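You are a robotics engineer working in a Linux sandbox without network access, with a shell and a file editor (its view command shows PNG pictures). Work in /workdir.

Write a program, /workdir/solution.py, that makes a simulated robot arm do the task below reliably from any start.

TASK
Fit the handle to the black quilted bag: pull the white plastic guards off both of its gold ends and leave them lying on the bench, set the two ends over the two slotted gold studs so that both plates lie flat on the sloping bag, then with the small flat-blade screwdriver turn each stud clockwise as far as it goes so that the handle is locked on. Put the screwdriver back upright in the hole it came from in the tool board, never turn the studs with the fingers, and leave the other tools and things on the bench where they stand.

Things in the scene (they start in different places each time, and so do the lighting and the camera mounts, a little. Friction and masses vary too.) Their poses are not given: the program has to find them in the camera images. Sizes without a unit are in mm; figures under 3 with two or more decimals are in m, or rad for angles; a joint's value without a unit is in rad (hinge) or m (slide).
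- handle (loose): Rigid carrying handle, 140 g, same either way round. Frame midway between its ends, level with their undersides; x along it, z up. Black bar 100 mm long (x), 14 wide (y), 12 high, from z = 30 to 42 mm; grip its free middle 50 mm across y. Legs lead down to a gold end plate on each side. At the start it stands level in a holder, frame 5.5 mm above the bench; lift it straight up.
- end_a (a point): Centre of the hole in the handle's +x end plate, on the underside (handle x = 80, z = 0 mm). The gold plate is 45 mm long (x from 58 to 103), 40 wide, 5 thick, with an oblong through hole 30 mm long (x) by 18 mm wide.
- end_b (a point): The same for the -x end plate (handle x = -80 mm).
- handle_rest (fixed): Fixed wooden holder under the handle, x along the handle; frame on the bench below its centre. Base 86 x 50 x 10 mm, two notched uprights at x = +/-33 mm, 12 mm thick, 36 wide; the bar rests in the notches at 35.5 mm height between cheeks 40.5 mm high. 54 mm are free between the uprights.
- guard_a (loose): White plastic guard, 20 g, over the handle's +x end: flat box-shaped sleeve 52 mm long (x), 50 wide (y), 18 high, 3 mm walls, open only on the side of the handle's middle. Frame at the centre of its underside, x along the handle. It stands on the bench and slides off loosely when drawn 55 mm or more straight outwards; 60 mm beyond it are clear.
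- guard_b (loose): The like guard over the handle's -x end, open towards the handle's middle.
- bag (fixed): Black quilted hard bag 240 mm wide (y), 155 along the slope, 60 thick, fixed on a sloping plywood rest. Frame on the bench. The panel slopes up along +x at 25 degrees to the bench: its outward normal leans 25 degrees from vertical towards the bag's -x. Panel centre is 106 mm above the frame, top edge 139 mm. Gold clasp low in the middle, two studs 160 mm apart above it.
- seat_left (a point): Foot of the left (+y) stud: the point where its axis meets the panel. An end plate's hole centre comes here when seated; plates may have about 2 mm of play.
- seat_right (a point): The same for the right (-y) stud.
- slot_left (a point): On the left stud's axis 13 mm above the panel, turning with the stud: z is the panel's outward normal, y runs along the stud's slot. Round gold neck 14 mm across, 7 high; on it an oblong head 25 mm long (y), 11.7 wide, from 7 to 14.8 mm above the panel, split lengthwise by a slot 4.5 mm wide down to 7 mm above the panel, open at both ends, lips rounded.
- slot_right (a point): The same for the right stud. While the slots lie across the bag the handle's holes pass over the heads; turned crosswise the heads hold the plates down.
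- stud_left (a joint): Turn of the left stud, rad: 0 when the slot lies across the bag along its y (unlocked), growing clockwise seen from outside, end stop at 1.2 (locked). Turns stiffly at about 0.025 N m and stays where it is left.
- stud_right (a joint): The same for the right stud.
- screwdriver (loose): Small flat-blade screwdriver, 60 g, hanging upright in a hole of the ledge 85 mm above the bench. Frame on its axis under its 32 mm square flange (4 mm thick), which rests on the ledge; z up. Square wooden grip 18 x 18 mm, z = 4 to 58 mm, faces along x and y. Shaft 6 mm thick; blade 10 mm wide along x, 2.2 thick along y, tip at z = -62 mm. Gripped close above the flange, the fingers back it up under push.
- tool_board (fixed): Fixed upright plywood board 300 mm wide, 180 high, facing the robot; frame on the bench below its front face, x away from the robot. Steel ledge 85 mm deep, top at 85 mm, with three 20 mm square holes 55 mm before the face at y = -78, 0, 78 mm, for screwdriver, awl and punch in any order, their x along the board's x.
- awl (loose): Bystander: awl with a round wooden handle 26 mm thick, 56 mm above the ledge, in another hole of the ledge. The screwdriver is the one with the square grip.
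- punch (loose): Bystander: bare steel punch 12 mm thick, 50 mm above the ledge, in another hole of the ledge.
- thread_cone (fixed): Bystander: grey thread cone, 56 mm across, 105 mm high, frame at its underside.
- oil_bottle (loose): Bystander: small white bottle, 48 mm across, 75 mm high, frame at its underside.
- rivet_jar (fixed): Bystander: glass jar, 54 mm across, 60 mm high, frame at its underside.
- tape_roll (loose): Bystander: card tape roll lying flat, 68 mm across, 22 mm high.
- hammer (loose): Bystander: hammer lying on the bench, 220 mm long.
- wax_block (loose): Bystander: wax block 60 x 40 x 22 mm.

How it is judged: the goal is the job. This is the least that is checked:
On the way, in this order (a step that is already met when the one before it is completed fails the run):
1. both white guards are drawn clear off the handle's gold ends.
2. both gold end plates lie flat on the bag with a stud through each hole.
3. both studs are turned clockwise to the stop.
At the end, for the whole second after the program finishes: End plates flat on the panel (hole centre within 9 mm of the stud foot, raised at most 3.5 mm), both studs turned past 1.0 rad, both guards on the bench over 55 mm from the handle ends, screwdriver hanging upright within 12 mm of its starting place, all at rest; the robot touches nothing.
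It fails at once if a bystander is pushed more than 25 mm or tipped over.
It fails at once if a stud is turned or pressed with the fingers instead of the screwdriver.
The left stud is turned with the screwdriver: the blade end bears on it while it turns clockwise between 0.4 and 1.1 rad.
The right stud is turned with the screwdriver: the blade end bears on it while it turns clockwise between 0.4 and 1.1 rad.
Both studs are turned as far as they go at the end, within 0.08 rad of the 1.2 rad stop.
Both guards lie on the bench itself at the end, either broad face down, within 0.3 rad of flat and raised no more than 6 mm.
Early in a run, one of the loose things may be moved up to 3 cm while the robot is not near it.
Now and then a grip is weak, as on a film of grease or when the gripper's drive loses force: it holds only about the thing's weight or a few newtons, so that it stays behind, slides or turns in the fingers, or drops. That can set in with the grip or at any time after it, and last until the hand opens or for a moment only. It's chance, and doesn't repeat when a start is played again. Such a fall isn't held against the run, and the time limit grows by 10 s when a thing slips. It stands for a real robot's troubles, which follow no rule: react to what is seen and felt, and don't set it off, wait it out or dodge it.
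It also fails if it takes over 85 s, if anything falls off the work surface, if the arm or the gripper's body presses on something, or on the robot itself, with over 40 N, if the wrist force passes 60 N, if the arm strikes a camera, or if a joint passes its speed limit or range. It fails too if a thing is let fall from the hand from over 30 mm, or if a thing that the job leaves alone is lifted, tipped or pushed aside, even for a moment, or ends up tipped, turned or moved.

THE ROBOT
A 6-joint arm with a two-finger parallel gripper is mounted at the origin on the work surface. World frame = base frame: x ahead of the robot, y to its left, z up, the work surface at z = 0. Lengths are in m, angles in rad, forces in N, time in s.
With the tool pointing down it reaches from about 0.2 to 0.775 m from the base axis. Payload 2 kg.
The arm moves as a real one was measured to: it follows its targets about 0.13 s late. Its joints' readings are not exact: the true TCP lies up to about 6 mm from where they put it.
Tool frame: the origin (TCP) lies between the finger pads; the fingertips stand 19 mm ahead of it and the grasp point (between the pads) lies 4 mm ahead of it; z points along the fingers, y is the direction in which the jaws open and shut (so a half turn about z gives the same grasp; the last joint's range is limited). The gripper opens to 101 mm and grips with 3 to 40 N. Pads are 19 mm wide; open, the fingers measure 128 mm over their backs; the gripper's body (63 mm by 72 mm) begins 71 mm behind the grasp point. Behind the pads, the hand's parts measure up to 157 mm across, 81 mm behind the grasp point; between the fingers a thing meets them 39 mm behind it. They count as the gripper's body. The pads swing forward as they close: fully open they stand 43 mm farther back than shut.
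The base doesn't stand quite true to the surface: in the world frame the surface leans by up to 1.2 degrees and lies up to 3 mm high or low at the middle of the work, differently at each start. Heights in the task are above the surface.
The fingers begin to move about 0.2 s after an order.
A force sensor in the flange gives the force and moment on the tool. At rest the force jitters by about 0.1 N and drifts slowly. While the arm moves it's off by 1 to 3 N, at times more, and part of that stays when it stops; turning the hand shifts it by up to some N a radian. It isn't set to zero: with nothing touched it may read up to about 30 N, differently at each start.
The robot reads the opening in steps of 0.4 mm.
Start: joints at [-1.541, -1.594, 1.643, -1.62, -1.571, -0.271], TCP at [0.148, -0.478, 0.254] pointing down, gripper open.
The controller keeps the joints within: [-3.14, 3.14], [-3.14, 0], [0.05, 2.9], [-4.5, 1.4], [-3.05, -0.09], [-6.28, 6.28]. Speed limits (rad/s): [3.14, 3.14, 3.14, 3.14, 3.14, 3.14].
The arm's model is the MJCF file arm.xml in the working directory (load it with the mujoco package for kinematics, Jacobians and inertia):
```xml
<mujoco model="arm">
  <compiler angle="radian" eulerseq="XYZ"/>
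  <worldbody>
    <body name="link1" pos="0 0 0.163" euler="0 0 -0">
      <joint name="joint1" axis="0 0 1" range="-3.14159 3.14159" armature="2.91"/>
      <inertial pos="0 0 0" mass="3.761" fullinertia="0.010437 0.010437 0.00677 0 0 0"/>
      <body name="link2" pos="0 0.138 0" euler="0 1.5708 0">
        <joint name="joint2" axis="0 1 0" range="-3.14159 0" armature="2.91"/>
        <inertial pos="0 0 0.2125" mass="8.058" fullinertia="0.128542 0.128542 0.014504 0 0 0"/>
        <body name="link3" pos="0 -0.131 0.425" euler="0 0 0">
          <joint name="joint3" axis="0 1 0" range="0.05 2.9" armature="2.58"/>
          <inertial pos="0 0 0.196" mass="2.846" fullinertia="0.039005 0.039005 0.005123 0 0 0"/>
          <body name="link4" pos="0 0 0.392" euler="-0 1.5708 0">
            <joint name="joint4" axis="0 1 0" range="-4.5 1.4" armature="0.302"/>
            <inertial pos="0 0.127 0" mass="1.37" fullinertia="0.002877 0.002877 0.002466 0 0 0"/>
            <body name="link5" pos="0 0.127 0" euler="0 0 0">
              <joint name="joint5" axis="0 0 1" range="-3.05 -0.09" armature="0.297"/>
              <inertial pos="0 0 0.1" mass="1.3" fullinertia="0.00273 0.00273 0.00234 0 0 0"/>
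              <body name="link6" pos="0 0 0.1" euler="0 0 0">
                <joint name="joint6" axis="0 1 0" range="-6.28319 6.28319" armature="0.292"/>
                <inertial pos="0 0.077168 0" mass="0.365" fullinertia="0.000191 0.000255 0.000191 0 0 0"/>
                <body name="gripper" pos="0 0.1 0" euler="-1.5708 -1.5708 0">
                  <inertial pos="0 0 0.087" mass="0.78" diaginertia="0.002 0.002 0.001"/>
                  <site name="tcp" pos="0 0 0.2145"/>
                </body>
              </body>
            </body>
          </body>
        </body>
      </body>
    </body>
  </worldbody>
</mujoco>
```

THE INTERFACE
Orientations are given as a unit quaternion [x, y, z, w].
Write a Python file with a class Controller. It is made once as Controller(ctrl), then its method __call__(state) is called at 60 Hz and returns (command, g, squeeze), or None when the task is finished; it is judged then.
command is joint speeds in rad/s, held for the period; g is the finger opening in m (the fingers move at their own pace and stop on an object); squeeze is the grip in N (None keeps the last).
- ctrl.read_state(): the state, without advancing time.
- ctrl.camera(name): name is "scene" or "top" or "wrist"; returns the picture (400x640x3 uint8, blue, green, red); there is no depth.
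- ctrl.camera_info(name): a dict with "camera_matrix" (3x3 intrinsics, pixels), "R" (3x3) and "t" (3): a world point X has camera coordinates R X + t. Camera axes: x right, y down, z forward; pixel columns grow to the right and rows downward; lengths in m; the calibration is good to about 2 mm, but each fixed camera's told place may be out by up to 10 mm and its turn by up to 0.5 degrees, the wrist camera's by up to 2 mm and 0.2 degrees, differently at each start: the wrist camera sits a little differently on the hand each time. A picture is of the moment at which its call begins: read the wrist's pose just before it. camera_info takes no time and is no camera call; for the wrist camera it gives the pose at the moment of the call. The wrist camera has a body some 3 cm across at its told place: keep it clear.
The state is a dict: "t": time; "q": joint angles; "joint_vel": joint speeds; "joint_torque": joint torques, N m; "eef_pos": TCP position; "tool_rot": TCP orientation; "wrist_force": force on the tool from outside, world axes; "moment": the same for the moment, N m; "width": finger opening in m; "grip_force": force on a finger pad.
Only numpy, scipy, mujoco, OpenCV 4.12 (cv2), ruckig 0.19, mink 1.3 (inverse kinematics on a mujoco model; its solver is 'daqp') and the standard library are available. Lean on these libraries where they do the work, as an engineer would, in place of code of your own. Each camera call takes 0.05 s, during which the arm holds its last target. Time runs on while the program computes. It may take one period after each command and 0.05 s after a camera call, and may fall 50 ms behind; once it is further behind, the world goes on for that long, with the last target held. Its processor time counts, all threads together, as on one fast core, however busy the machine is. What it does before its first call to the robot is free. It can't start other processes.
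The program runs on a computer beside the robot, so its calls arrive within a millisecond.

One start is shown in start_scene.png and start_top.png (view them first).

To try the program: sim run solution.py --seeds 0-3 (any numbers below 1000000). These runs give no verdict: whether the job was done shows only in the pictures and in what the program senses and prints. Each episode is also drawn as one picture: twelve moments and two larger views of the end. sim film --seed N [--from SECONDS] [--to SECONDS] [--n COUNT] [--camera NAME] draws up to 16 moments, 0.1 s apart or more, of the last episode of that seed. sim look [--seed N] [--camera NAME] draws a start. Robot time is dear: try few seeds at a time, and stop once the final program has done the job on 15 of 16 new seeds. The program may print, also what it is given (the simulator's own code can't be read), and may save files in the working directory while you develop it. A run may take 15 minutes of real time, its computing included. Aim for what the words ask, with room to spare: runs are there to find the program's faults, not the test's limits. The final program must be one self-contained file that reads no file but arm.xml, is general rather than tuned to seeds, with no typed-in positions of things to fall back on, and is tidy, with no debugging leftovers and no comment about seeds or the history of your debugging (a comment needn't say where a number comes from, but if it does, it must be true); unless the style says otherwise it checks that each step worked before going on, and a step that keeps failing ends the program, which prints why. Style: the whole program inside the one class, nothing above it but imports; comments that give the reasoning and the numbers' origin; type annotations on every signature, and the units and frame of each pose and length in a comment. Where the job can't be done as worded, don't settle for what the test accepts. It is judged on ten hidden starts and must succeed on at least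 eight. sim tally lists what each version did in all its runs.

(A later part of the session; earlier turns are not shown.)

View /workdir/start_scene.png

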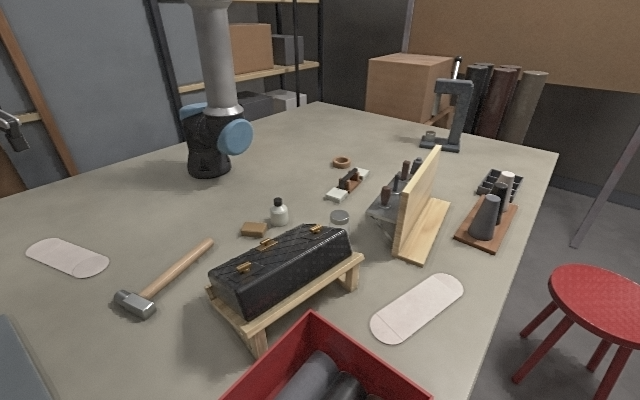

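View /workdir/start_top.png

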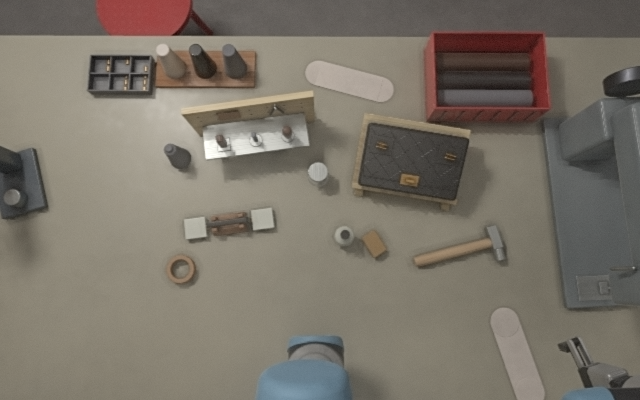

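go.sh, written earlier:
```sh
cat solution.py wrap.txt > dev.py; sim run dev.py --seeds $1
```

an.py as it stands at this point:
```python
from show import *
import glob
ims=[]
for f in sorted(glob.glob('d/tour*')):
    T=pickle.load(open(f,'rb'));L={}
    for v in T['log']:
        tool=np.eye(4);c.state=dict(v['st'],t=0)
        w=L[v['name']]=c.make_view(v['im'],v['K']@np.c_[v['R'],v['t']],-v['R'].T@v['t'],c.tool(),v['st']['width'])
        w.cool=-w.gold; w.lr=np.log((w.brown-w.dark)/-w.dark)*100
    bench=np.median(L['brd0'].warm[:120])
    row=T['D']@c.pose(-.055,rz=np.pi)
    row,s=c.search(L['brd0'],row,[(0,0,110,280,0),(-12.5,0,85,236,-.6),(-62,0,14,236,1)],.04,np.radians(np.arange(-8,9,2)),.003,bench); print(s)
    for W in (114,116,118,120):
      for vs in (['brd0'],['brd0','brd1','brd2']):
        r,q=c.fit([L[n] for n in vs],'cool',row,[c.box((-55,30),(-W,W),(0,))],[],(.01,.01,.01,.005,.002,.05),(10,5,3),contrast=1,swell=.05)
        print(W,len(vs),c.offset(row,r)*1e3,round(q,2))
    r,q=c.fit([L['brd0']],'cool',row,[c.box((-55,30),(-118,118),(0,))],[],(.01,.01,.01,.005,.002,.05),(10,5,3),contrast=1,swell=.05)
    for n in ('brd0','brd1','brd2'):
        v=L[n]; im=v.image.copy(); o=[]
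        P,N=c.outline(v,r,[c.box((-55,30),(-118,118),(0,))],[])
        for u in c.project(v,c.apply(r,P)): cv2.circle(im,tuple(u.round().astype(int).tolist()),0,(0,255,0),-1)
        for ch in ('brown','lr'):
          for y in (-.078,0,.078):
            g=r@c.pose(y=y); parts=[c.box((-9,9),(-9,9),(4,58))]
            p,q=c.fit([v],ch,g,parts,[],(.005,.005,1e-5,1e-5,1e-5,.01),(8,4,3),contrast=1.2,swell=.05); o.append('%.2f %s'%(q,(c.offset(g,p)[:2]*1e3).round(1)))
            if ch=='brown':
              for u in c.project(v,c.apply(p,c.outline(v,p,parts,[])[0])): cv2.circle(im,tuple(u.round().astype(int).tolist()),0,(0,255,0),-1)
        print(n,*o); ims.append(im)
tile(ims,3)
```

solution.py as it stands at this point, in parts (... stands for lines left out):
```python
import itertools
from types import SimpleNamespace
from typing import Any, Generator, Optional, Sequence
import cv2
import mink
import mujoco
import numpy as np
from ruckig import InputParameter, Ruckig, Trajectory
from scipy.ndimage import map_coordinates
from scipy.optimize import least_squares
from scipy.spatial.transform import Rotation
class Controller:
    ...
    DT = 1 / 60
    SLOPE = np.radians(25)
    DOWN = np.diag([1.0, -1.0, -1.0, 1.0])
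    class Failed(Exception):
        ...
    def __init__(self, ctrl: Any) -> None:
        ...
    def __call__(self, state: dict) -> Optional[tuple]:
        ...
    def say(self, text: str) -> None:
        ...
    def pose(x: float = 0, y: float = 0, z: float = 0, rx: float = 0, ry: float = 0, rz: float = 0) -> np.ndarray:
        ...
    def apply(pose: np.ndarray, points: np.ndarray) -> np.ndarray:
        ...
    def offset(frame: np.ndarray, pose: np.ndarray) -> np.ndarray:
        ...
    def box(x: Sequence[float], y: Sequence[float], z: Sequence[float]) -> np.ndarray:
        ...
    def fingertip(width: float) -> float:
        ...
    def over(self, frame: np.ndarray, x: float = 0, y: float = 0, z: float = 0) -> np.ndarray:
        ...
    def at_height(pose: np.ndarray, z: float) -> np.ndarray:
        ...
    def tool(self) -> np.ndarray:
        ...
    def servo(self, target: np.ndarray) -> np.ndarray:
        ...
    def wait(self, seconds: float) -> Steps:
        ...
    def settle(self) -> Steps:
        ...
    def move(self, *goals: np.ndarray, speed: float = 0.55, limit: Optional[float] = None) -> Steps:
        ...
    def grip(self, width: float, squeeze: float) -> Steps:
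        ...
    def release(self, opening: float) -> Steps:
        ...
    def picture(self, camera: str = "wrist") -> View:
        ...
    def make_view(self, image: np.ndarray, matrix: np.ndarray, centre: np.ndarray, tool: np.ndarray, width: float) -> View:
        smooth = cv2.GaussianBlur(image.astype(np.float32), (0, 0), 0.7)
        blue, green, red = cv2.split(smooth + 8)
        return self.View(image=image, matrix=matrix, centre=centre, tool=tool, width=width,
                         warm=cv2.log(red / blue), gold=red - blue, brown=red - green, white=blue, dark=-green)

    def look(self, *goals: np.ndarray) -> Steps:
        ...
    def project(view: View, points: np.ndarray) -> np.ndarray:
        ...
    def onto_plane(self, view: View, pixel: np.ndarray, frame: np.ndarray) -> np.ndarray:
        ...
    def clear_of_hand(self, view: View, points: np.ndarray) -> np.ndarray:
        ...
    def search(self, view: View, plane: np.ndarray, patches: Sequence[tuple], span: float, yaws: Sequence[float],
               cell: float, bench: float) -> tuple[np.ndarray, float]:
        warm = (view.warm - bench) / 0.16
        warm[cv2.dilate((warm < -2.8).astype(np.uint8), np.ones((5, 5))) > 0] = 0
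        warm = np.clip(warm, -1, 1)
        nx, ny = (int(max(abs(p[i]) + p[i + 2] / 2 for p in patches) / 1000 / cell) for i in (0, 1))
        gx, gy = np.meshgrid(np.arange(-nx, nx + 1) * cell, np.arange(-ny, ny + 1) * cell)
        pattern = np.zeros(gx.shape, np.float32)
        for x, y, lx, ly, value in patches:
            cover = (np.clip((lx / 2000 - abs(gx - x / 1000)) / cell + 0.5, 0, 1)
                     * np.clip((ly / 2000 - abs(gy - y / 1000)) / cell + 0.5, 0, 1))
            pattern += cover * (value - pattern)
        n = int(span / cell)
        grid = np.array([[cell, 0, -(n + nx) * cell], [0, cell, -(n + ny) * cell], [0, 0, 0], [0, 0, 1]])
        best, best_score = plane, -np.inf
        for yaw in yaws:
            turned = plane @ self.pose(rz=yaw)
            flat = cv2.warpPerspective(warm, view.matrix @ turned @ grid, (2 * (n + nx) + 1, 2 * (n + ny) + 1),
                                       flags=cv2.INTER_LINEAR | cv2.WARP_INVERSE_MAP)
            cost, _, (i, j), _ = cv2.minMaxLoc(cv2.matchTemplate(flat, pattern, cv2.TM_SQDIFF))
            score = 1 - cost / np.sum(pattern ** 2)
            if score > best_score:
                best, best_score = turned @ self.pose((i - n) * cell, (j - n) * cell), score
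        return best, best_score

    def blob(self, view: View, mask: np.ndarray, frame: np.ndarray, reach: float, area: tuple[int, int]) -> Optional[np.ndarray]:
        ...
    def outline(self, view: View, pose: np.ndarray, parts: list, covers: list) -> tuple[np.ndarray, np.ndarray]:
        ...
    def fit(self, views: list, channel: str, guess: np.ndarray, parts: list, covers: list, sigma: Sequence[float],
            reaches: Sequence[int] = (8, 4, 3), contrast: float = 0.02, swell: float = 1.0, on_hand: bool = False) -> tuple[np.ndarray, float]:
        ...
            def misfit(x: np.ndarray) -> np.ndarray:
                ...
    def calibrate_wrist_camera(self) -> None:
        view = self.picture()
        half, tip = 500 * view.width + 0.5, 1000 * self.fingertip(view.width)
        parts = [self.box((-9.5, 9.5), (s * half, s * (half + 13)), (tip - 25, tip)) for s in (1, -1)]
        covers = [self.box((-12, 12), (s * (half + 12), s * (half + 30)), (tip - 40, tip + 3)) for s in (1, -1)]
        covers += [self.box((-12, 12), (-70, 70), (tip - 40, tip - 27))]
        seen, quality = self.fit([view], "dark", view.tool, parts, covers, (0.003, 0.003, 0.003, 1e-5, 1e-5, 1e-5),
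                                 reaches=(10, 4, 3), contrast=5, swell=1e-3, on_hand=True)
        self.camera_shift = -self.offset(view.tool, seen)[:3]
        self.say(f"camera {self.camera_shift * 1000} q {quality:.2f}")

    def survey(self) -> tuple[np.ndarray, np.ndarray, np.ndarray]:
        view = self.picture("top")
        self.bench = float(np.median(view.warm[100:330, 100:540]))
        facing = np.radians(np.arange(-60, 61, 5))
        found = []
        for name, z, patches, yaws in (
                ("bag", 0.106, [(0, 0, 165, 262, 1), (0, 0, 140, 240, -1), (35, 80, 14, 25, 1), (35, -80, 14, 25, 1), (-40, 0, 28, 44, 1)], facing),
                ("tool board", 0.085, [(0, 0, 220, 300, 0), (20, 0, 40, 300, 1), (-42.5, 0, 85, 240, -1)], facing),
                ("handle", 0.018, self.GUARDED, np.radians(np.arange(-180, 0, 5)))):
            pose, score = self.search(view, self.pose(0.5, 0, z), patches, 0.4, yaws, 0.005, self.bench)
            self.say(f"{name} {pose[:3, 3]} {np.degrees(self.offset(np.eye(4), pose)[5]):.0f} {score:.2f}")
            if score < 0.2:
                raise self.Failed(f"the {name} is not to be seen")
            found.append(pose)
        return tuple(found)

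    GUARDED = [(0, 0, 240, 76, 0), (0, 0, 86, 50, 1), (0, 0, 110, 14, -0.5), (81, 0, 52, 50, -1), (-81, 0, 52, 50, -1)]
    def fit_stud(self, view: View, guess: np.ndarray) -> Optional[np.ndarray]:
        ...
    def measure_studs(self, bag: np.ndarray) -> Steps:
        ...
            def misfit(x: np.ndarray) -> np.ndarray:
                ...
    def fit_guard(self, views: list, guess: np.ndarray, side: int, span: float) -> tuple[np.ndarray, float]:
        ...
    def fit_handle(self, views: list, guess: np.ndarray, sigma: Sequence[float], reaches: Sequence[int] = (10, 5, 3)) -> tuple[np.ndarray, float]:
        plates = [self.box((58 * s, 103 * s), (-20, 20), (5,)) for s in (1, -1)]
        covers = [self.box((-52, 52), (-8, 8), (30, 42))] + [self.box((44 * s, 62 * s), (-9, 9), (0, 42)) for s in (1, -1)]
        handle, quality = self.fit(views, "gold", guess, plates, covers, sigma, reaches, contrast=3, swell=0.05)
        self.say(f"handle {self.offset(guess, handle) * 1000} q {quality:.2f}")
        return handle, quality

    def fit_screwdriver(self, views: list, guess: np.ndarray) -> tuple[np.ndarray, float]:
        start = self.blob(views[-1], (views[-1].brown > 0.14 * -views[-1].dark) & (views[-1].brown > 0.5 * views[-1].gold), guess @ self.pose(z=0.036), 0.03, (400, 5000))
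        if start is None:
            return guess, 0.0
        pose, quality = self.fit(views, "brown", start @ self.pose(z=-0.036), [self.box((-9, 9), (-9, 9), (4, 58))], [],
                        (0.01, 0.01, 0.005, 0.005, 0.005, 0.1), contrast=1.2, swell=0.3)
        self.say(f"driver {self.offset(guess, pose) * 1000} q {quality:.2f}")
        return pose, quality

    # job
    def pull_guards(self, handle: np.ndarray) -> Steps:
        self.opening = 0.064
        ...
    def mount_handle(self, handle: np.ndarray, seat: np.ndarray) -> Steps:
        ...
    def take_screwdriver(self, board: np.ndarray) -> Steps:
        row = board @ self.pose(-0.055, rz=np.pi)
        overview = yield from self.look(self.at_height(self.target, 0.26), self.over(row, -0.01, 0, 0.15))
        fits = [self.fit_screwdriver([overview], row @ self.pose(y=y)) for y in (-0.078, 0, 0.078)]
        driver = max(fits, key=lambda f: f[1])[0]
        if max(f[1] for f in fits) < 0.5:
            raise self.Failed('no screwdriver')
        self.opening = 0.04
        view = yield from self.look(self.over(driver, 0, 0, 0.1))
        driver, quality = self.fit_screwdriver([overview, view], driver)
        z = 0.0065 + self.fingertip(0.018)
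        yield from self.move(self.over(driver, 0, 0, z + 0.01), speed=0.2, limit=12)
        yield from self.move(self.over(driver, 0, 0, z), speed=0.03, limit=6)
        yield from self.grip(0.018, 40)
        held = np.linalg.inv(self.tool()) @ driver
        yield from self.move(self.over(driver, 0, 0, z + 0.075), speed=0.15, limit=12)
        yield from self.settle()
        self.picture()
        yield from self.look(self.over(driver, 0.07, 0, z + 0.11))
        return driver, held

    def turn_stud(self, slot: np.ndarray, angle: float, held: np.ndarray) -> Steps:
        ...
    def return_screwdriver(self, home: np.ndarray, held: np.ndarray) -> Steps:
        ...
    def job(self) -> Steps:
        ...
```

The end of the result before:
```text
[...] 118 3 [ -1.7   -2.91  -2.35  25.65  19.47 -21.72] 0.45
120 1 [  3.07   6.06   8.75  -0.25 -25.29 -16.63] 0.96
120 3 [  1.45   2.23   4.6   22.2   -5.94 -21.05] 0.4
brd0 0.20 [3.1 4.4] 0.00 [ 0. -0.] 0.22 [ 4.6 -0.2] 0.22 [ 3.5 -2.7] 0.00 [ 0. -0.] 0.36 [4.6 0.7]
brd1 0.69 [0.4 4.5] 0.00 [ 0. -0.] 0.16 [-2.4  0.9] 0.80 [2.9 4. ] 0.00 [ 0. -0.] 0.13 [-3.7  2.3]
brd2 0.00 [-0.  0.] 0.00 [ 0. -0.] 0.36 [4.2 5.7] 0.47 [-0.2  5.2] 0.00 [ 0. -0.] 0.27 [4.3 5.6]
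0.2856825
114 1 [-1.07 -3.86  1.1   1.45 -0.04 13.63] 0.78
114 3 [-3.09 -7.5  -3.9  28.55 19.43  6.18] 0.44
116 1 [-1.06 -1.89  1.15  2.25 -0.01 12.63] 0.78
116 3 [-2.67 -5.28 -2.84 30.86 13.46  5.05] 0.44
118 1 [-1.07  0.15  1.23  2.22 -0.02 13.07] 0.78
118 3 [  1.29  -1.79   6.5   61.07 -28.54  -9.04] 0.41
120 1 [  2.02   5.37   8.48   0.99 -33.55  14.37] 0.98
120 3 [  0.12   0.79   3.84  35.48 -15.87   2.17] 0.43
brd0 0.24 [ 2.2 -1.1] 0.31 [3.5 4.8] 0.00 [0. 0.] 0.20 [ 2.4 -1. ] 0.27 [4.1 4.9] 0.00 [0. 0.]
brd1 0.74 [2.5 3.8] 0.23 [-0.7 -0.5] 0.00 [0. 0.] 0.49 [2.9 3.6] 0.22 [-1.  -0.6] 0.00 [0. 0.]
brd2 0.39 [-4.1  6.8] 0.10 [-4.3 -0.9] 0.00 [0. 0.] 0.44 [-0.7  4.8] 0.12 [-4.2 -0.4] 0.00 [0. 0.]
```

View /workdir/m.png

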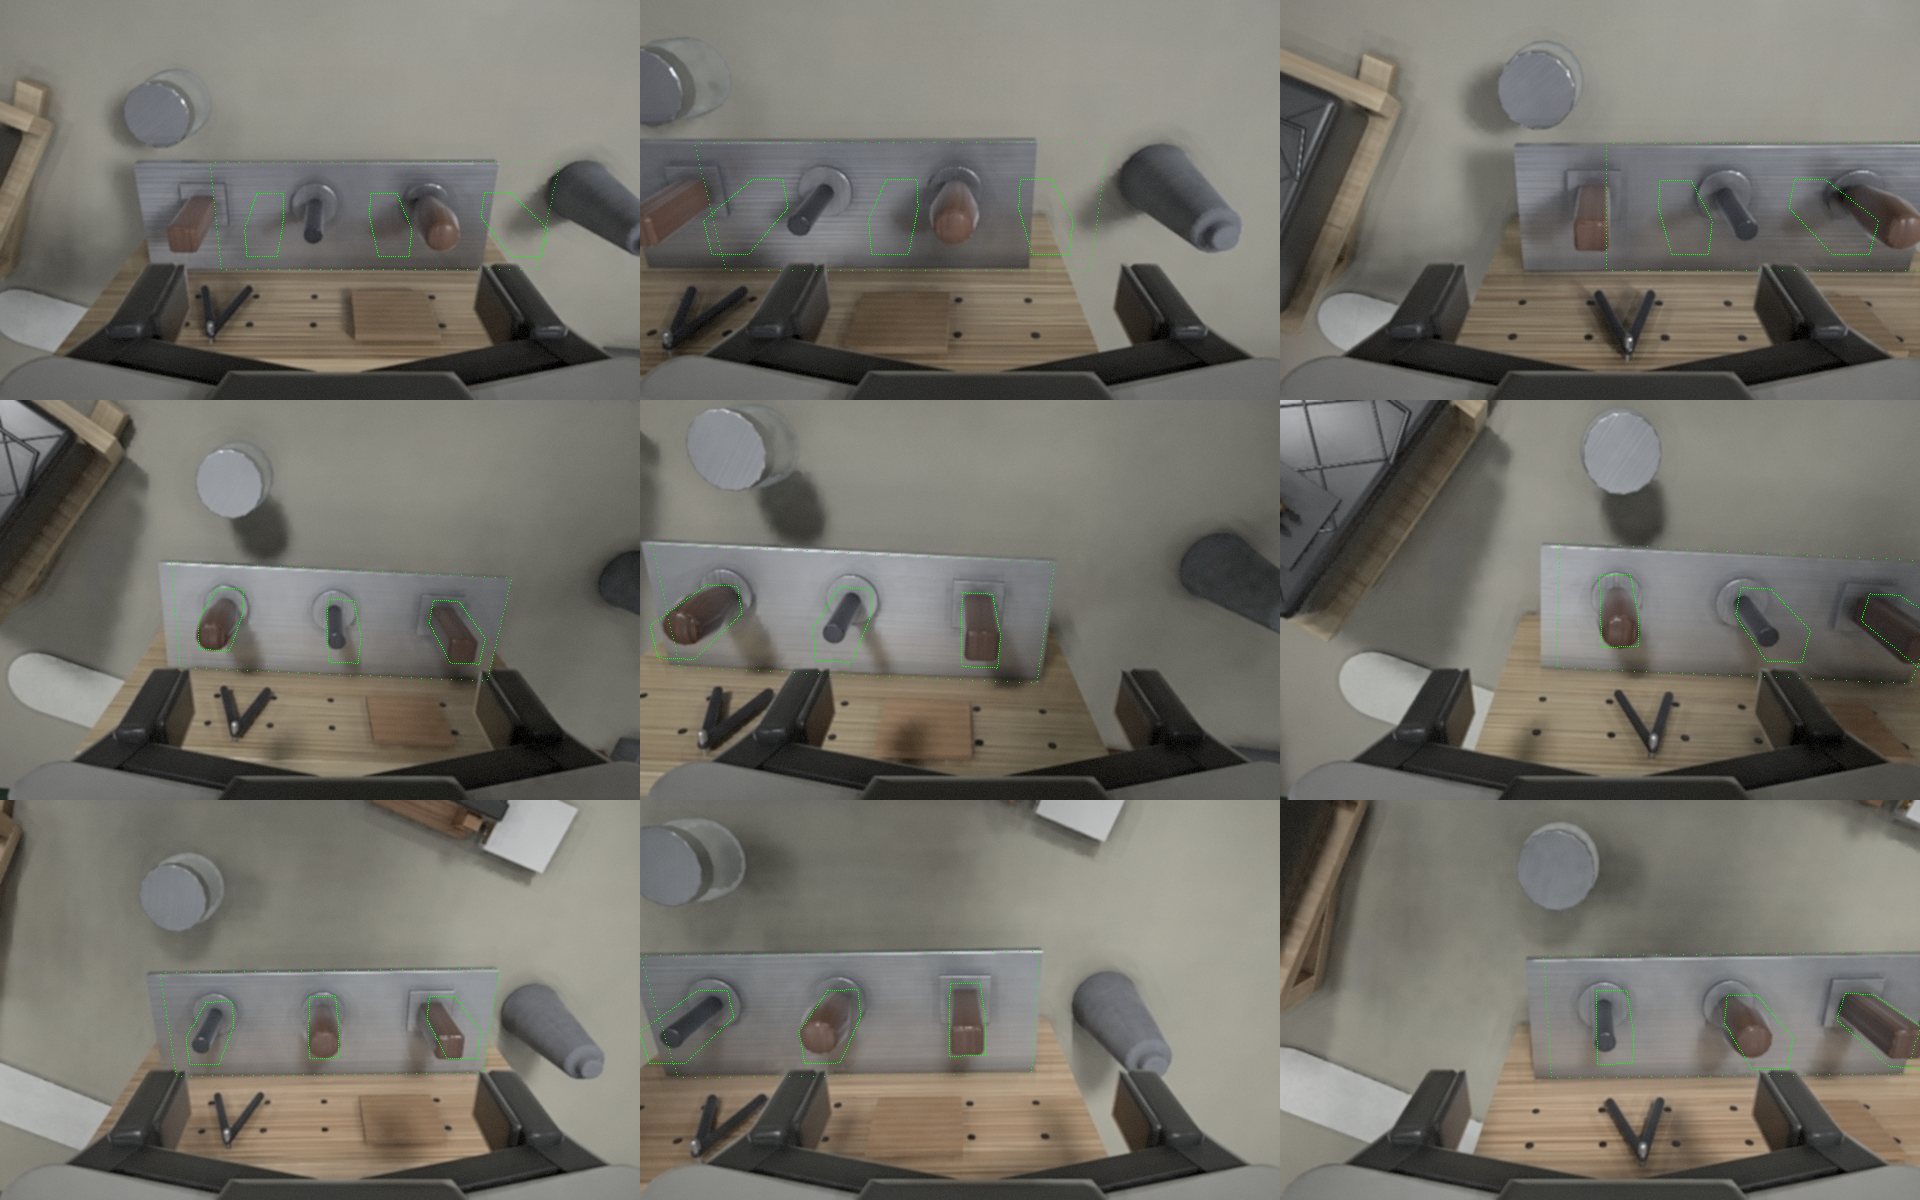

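```bash
cd /workdir; sed -i "s|warm = (view.warm - bench) / 0.16|warm = (view.warm - bench) / view.gain|" solution.py
sed -i "s|w.cool=-w.gold;|w.gain=.08;w.cool=-w.gold;|; s/\[(0,0,110,280,0),(-12.5,0,85,236,-.6),(-62,0,14,236,1)\]/[(0,0,100,290,0),(-12.5,0,85,250,-1),(-40,0,30,250,-.4)]/; s/(114,116,118,120)/(120,122,124,125,126)/; s/118/125/g" an.py; python an.py
```

View /workdir/m.png

```text
0.38868213
120 1 [  2.05  -2.08  15.76  -0.9  -34.73 -34.93] 0.81
120 3 [  2.21  -3.11  16.72  13.11 -50.31 -37.44] 0.49
122 1 [  0.05  -1.9   11.03  -2.56  -9.79 -33.07] 0.91
122 3 [  0.26  -2.17  11.71   1.94 -18.4  -31.49] 0.52
124 1 [ -1.98  -1.51   6.51  -8.01   0.86 -30.46] 0.96
124 3 [ -1.85  -1.86   6.83  -0.92   0.07 -29.61] 0.57
125 1 [ -2.97  -1.39   4.19  -9.21  10.53 -29.87] 0.96
125 3 [ -2.86  -1.42   4.42  -6.98   8.44 -27.23] 0.69
126 1 [ -3.96  -1.34   1.83  -9.07  22.31 -29.91] 0.96
126 3 [ -3.87  -1.25   1.8   -9.71  26.86 -26.04] 0.65
brd0 0.22 [2.9 3. ] 0.00 [ 0. -0.] 0.97 [-0.2 -0. ] 0.39 [3.6 3.1] 0.00 [ 0. -0.] 0.95 [-0.1 -0. ]
brd1 0.25 [ 5.3 -0.4] 0.00 [ 0. -0.] 0.98 [ 1.2 -0.5] 0.27 [5.5 0. ] 0.00 [ 0. -0.] 0.99 [ 1.4 -0.6]
brd2 0.31 [-2.2 -2.8] 0.00 [ 0. -0.] 0.79 [-0.6  0.6] 0.57 [-2.1 -2.2] 0.00 [ 0. -0.] 0.82 [-0.6  0.7]
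0.4327783
120 1 [  0.07   0.06   8.75  -0.28 -25.41 -16.58] 0.96
120 3 [ -0.71   3.59   7.01 -63.75 -10.81  11.61] 0.42
122 1 [ -1.96  -0.21   4.    -0.28  -1.35 -16.35] 0.98
122 3 [ -3.52   0.48   1.09 -19.19 -27.38  -2.96] 0.54
124 1 [ -3.99  -0.57  -0.56   1.03   8.73 -16.23] 0.96
124 3 [-5.22 -0.48 -3.05 -5.52 -0.75 -8.99] 0.71
125 1 [ -5.02  -0.71  -2.96   0.83  20.88 -16.07] 0.95
125 3 [ -6.16  -1.03  -5.02   3.77   1.63 -13.33] 0.75
126 1 [ -6.08  -0.86  -5.4    1.04  31.73 -15.9 ] 0.93
126 3 [ -6.27  -1.28  -6.01   8.69  26.61 -14.26] 0.73
brd0 0.57 [-0.7  1. ] 0.00 [-0. -0.] 0.38 [ 3. -2.] 0.71 [-0.7  0.9] 0.00 [-0. -0.] 0.32 [ 3.6 -2.4]
brd1 0.91 [ 1.2 -0.5] 0.00 [-0. -0.] 0.11 [-2.8  0.1] 0.90 [ 1.1 -0.7] 0.00 [-0. -0.] 0.19 [-2.4  1.6]
brd2 0.20 [-3.1 -1.5] 0.00 [-0. -0.] 0.28 [2.4 1. ] 0.94 [-1.1 -0.5] 0.00 [-0. -0.] 0.28 [2.5 0.9]
0.46850294
120 1 [ -0.89  -0.08   8.48   0.59 -33.45 -20.55] 0.99
120 3 [ -1.63   1.07   7.45 -23.56 -51.72  -5.04] 0.6
122 1 [ -2.94  -0.07   3.7    1.07  -7.58 -20.8 ] 1.0
122 3 [ -4.98   0.06   0.42  -5.17 -53.17 -13.07] 0.61
124 1 [ -5.03  -0.04  -0.87   1.14   3.87 -20.83] 1.0
124 3 [ -6.29  -0.23  -3.21   1.   -10.49 -16.72] 0.64
125 1 [ -6.05  -0.02  -3.25   1.03  15.49 -20.88] 0.99
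125 3 [ -7.25  -0.62  -5.36   8.79  -0.03 -20.92] 0.73
126 1 [ -7.11   0.    -5.68   0.87  26.86 -20.95] 0.96
126 3 [ -7.59  -0.75  -6.64  12.65  20.49 -21.83] 0.72
brd0 0.69 [-1.3  0.3] 0.32 [ 2.1 -0.4] 0.00 [-0. -0.] 0.69 [-1.5  0.7] 0.26 [ 2.8 -0.3] 0.00 [-0. -0.]
brd1 0.88 [ 0.6 -1.2] 0.42 [-1.7 -0.6] 0.00 [-0. -0.] 0.90 [ 0.5 -1.2] 0.41 [-1.8 -1.3] 0.00 [-0. -0.]
brd2 0.46 [-3.7  0.7] 0.30 [-3.8  2.6] 0.00 [-0. -0.] 0.70 [-2.9 -1.9] 0.25 [-4.8  3. ] 0.00 [-0. -0.]
```

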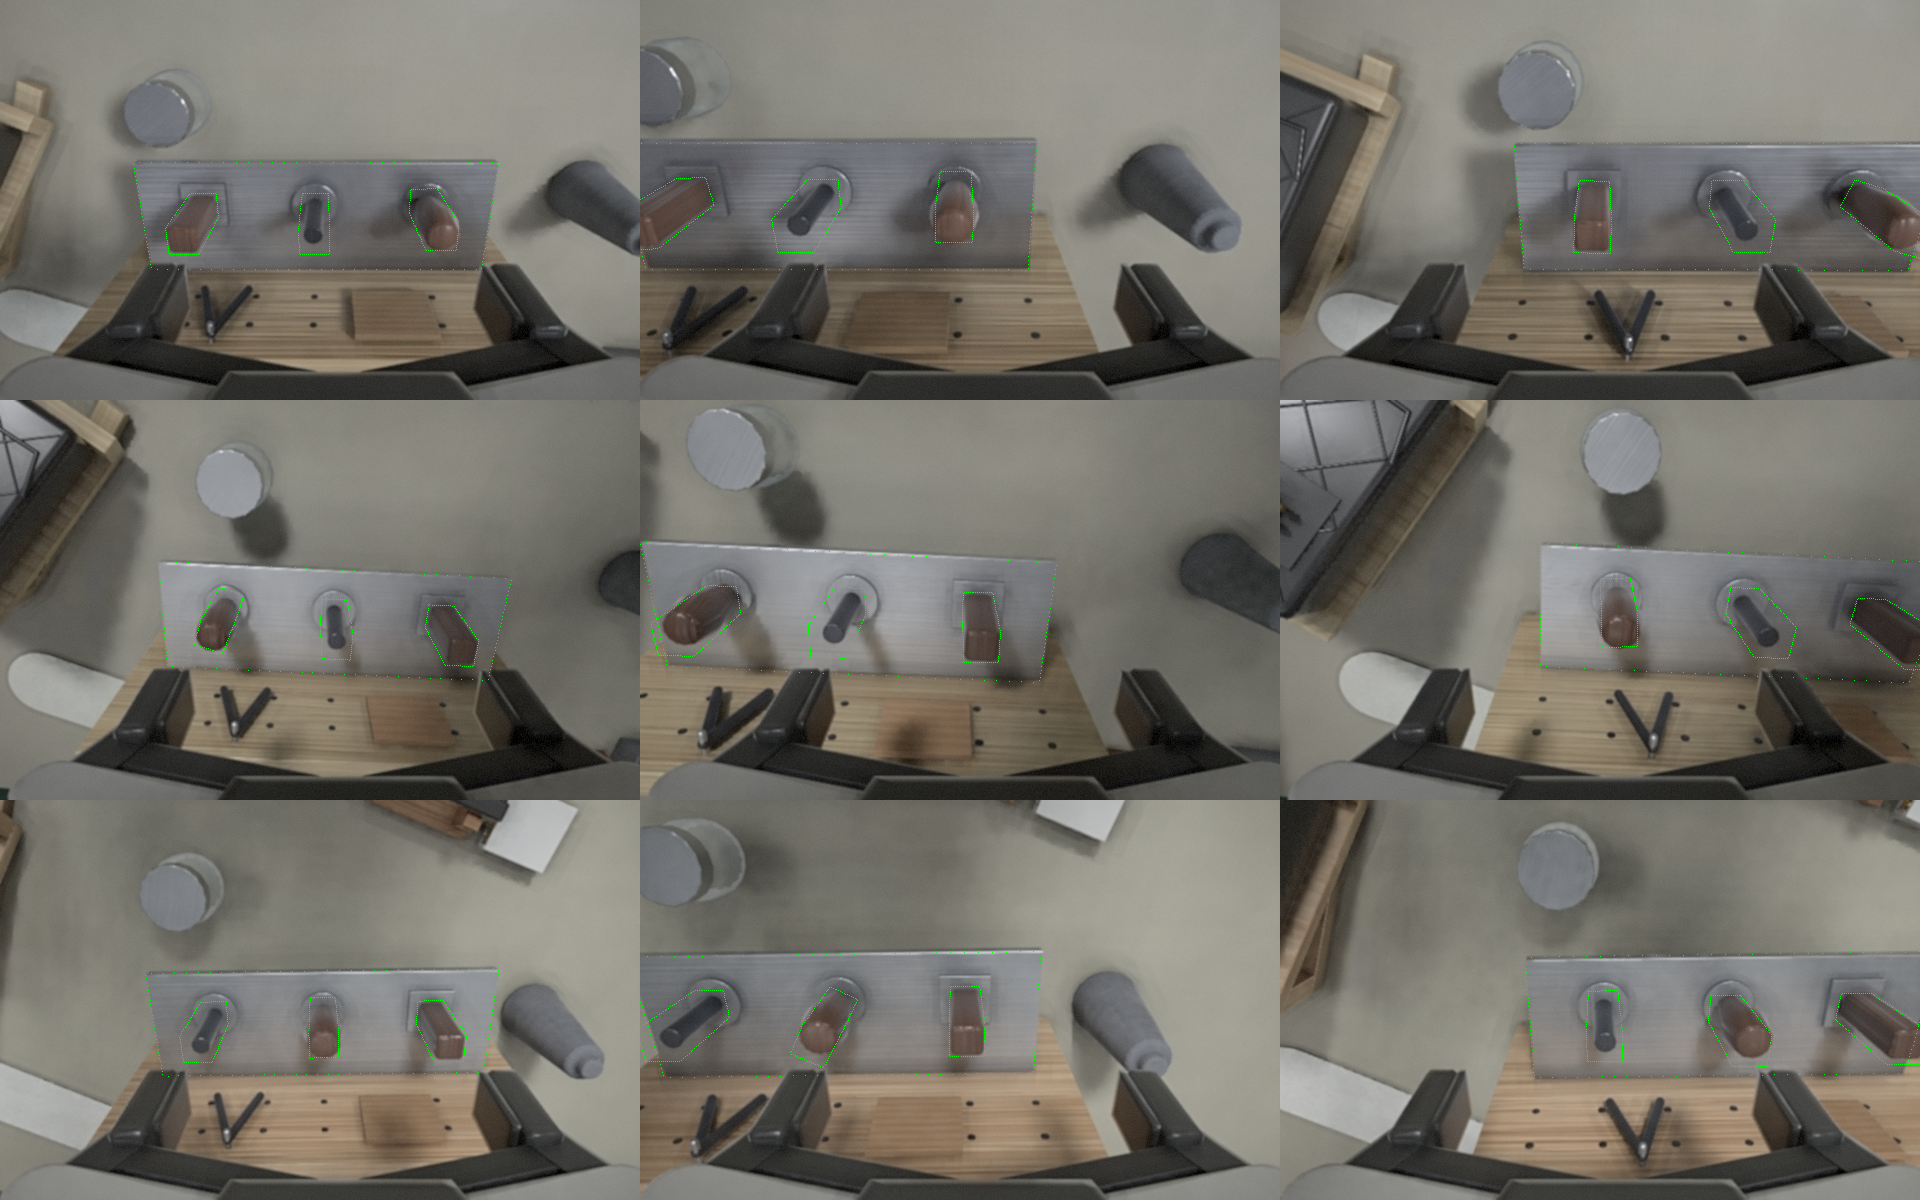

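```bash
cd /workdir; python - <<'E'
s=open('solution.py').read()
def rep(a,b):
    global s
    assert s.count(a)==1,(a,s.count(a)); s=s.replace(a,b)
rep("brown=red - green,","steel=blue - red, brown=100 * cv2.log(red / green),")
rep("cell: float, bench: float)","cell: float, bench: tuple[float, float])")
rep("(view.warm - bench) / view.gain","(view.warm - bench[0]) / bench[1]")
rep("        self.bench = float(np.median(view.warm[100:330, 100:540]))\n","        bench = np.median(view.warm[100:330, 100:540]), 0.16\n")
rep("yaws, 0.005, self.bench)","yaws, 0.005, bench)")
rep("        half, tip =","        self.bench = np.array([np.median(view.warm[160:260, 100:600]), 0.08], np.float32)\n        half, tip =")
rep("(-42.5, 0, 85, 240, -1)","(-42.5, 0, 85, 250, -1)")
a=s.index("    def fit_screwdriver");b=s.index("    # job")
s=s[:a]+'''    def fit_screwdriver(self, views: list, guess: np.ndarray) -> tuple[np.ndarray, float]:
        pose, quality = self.fit(views, "brown", guess, [self.box((-9, 9), (-9, 9), (4, 58))], [],
                        (0.005, 0.005, 1e-5, 1e-5, 1e-5, 0.01), contrast=1.2, swell=0.05)
        self.say(f"driver {self.offset(guess, pose) * 1000} q {quality:.2f}")
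        return pose, quality

'''+s[b:]
rep('''        fits = [''','''        row, score = self.search(overview, row, [(0, 0, 100, 290, 0), (-12.5, 0, 85, 250, -1), (-40, 0, 30, 250, -0.4)],
                                 0.04, np.radians(np.arange(-8, 9, 2)), 0.003, self.bench)
        row, quality = self.fit([overview], "steel", row, [self.box((-55, 30), (-125, 125), (0,))], [],
                                (0.01, 0.01, 0.01, 0.005, 0.001, 0.05), (10, 5, 3), contrast=1, swell=0.05)
        self.say(f"ledge {score:.2f} {quality:.2f} {self.offset(board @ self.pose(-0.055, rz=np.pi), row) * 1000}")
        fits = [''')
rep("self.fit_screwdriver([overview, view], driver)","self.fit_screwdriver([view], driver)")
open('solution.py','w').write(s)
E
sh go.sh 26,17,11
```

```text
seed 26: ran (53.93 s)
  peaks (forces smoothed over 0.04 s; joint_speed as a share of its limit): {'wrist_N': 11.68, 'joint_speed': 0.8}
  printed:
      0.0 s  camera [1.66 0.78 1.97] q 0.93
      0.1 s  bag [ 0.58 -0.23  0.11] -10 0.62
      0.1 s  tool board [0.67 0.17 0.09] 15 0.51
      0.1 s  handle [0.46 0.21 0.02] -100 0.69
      1.7 s  stud q 0.77
      1.7 s  stud q 0.82
      1.7 s  seat [-4.86  5.02 -9.39 -0.   -1.18 -9.01] [ 0.   -0.02  0.    0.03]
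      2.4 s  stud q 0.78
      2.4 s  seat [ 0.11  0.09  0.46  0.   -4.31  1.15] [-0.32  0.12 -0.    0.07  0.33 -0.19]
      3.5 s  stud q 0.75
      3.5 s  seat [-0.63 -0.47 -0.73 -0.    7.63  5.67] [-0.3   0.66  1.29  0.58  0.32 -0.14 -1.08 -1.03]
      3.5 s  slot [  79.91    0.19   13.     -0.     -0.   -125.21]
      3.5 s  slot [-80.65  -0.65  13.    -0.     0.   -31.08]
      5.2 s  guarded [-4.31 11.89  0.    0.    0.   26.18] 0.78
      6.0 s  guard [ 0.67 -0.13 -5.78  0.    0.   -2.34] q 1.00
      7.6 s  grip 0.0495 16.1
      9.5 s  guard [0.43 0.3  0.83 0.   0.   3.71] q 0.90
     10.7 s  guard [-4.4  -1.64 -4.11 -0.    0.   -6.61] q 0.70
     12.2 s  grip 0.0495 16.3
     14.2 s  guard [ 0.48  0.34 -0.55 -0.    0.   -3.74] q 0.99
     15.2 s  handle [ -1.55  -0.15  -3.04   0.   -16.53  -6.5 ] q 0.94
     17.1 s  grip 0.0126 35.6
     17.7 s  handle [-0.28  0.25 -2.72 -0.01  2.92 -2.52] q 1.00
     20.1 s  handle [-0.08  0.17 -1.28 -0.    1.4  -0.2 ] q 1.00
     21.6 s  placed True [ 0.23  0.26  3.8   0.6  -0.7   0.1 ]
     22.9 s  handle [ 0.46 -1.83  1.45  2.46 -6.67 -8.33] q 1.00
     24.7 s  ledge 0.45 1.00 [-20.95   0.11  -5.61   1.5    0.32 -39.01]
     24.7 s  driver [-0.84  0.84 -0.    0.    0.   -1.  ] q 0.64
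     24.7 s  driver [ 3.11  0.24 -0.   -0.    0.   47.06] q 0.27
     24.7 s  driver [ 0.  0.  0. -0. -0. -0.] q 0.00
     25.6 s  driver [ 2.42 -1.43 -0.    0.    0.    2.52] q 0.84
     27.5 s  grip 0.0172 35.9
     32.6 s  inserted True -3.4
     36.6 s  turned 1.776 torque 0.22
     41.6 s  inserted True -4.8
     45.4 s  turned 1.683 torque 0.13
     51.4 s  returned True [-0.05 -0.03 -0.    0.03 -0.15  0.07]
     52.6 s  driver [-0.05 -0.   -0.    0.    0.    2.76] q 0.87
     52.6 s  done
    tag 89096
seed 17: ran (53.86 s, 0.06 s of it while the program computed)
  peaks (forces smoothed over 0.04 s; joint_speed as a share of its limit): {'wrist_N': 8.84, 'joint_speed': 0.76}
  printed:
      0.0 s  camera [-1.31  0.76  2.63] q 0.92
      0.1 s  bag [ 0.61 -0.24  0.11] -20 0.52
      0.1 s  tool board [0.67 0.14 0.09] 5 0.51
      0.1 s  handle [0.43 0.2  0.02] -85 0.66
      1.7 s  stud q 0.69
      1.7 s  stud q 0.78
      1.7 s  seat [-1.52  2.06 -5.49 -0.   -0.65  1.5 ] [ 0.   -0.01  0.    0.02]
      2.5 s  stud q 0.72
      2.5 s  seat [-0.37  0.09 -1.49 -0.   12.11  1.23] [-0.39 -0.26 -0.   -0.21  0.42  0.45]
      3.5 s  stud q 0.78
      3.5 s  seat [-0.76 -0.38 -1.15 -0.   12.57  4.38] [-0.38  0.33  1.05  0.35  0.41  0.23 -0.89 -0.87]
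      3.5 s  slot [ 80.15   0.24  13.    -0.    -0.   -72.93]
      3.5 s  slot [-80.55  -0.53  13.    -0.    -0.   -32.65]
      5.3 s  guarded [  2.52   9.88   0.     0.     0.   -52.36] 0.68
      6.2 s  guard [ 5.97  1.25 -0.79  0.    0.    8.44] q 0.99
      7.7 s  grip 0.0495 15.6
      9.6 s  guard [ 0.18  0.21 -0.67  0.    0.    0.15] q 0.99
     10.8 s  guard [-0.13 -1.76  3.07 -0.    0.   15.72] q 0.52
     12.3 s  grip 0.0495 16.1
     14.2 s  guard [-1.25  0.25 -1.45  0.    0.    5.24] q 0.87
     15.3 s  handle [ 3.01  0.26  2.9   0.   15.11  6.72] q 0.99
     17.1 s  grip 0.0126 35.2
     17.8 s  handle [-0.36  0.08 -1.75 -0.01  2.92 -0.22] q 1.00
     20.1 s  handle [-0.15  0.14  0.2  -0.01 -0.1  -0.8 ] q 1.00
     22.1 s  placed True [ 0.04 -0.05  0.5  -0.1  -0.1   0.05]
     23.4 s  handle [-0.32 -1.99 -1.74  0.77 10.24 -7.62] q 1.00
     25.1 s  ledge 0.45 0.97 [-13.9    5.3    1.56  -2.96   0.4  -13.11]
     25.1 s  driver [ 1.93  2.98 -0.   -0.    0.    0.69] q 0.32
     25.1 s  driver [-0. -0.  0. -0.  0.  0.] q 0.00
     25.1 s  driver [ 0.62  0.35 -0.   -0.    0.    1.56] q 0.90
     26.0 s  driver [ -0.21   1.79  -0.    -0.     0.   -12.86] q 0.80
     27.9 s  grip 0.0172 35.5
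     32.9 s  inserted True -5.4
     36.8 s  turned 1.726 torque 0.13
     41.9 s  inserted True -5.6
     45.6 s  turned 1.685 torque 0.09
     51.3 s  returned True [-0.09 -0.06 -0.09  0.16 -0.36 -0.05]
     52.5 s  driver [ -0.26   0.83  -0.    -0.     0.   -20.06] q 0.83
     52.5 s  done
    tag 21781
seed 11: ran (54.3 s, 0.13 s of it while the program computed)
  peaks (forces smoothed over 0.04 s; joint_speed as a share of its limit): {'wrist_N': 8.32, 'joint_speed': 0.75}
  printed:
      0.0 s  camera [ 1.72 -0.31  1.11] q 0.90
      0.1 s  bag [ 0.56 -0.22  0.11] -30 0.59
      0.1 s  tool board [0.7  0.11 0.09] 5 0.39
      0.1 s  handle [0.42 0.23 0.02] -100 0.50
      1.7 s  stud q 0.80
      1.7 s  stud q 0.84
      1.7 s  seat [-11.11  -1.02  -3.23   0.    -0.48  31.99] [ 0.   -0.01 -0.    0.01]
      2.5 s  stud q 0.79
      2.5 s  seat [-0.29  0.09 -0.96 -0.    7.31  1.19] [-0.37 -0.18 -0.   -0.12  0.38  0.3 ]
      3.5 s  stud q 0.83
      3.5 s  seat [-1.   -0.35 -1.58 -0.   13.04  3.82] [-0.32  0.43  0.93  0.29  0.36  0.13 -0.78 -0.83]
      3.5 s  slot [ 80.09   0.22  13.    -0.    -0.   -37.75]
      3.5 s  slot [-80.53  -0.47  13.     0.    -0.   -73.83]
      5.3 s  guarded [-6. 14.  0.  0.  0. -0.] 0.81
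      6.1 s  guard [-0.4   0.94 -8.04  0.    0.    6.34] q 1.00
      7.7 s  grip 0.0495 15.4
      9.6 s  guard [ 0.94  0.14  2.92  0.   -0.    1.34] q 1.00
     10.8 s  guard [-5.44 -2.14 -5.77  0.    0.   11.83] q 0.68
     12.3 s  grip 0.0495 16.3
     14.3 s  guard [-0.44 -0.02 -1.3   0.    0.    5.28] q 0.98
     15.4 s  handle [-3.08 -0.05 -6.44  0.   -0.85  7.39] q 0.94
     17.2 s  grip 0.0126 35.4
     17.9 s  handle [-0.02  0.23 -1.38 -0.01  0.98  0.6 ] q 1.00
     20.4 s  handle [ 0.25  0.38  1.42 -0.    0.27 -0.33] q 1.00
     22.2 s  placed True [ 0.03 -0.02  0.93 -0.03 -0.09  0.08]
     23.5 s  handle [ 0.19 -1.92  0.15  0.86 -1.13 -7.47] q 1.00
     25.2 s  ledge 0.51 0.97 [-19.93  -4.32  -5.06   0.44   0.57   2.73]
     25.2 s  driver [ 0.23  0.44 -0.    0.    0.   -0.27] q 0.71
     25.2 s  driver [0. 0. 0. 0. 0. 0.] q 0.00
     25.2 s  driver [  0.7    0.35  -0.     0.     0.   -10.35] q 0.07
     26.1 s  driver [ 1.95 -0.58 -0.    0.    0.    5.79] q 0.85
     28.0 s  grip 0.0172 35.8
     33.1 s  inserted True -5.3
     36.9 s  turned 1.691 torque 0.24
     41.9 s  inserted True -6.1
     45.8 s  turned 1.727 torque 0.25
     51.7 s  returned True [ 0.   -0.01 -0.03  0.03 -0.08 -0.05]
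     52.9 s  driver [ 0.16 -0.33 -0.    0.    0.    4.87] q 0.84
     52.9 s  done
    tag 69766
seed 11 drawn, picture: /workdir/pics/film_8_11.png
seed 17 drawn, picture: /workdir/pics/film_8_17.png
seed 26 drawn, picture: /workdir/pics/film_8_26.png
3 run
```

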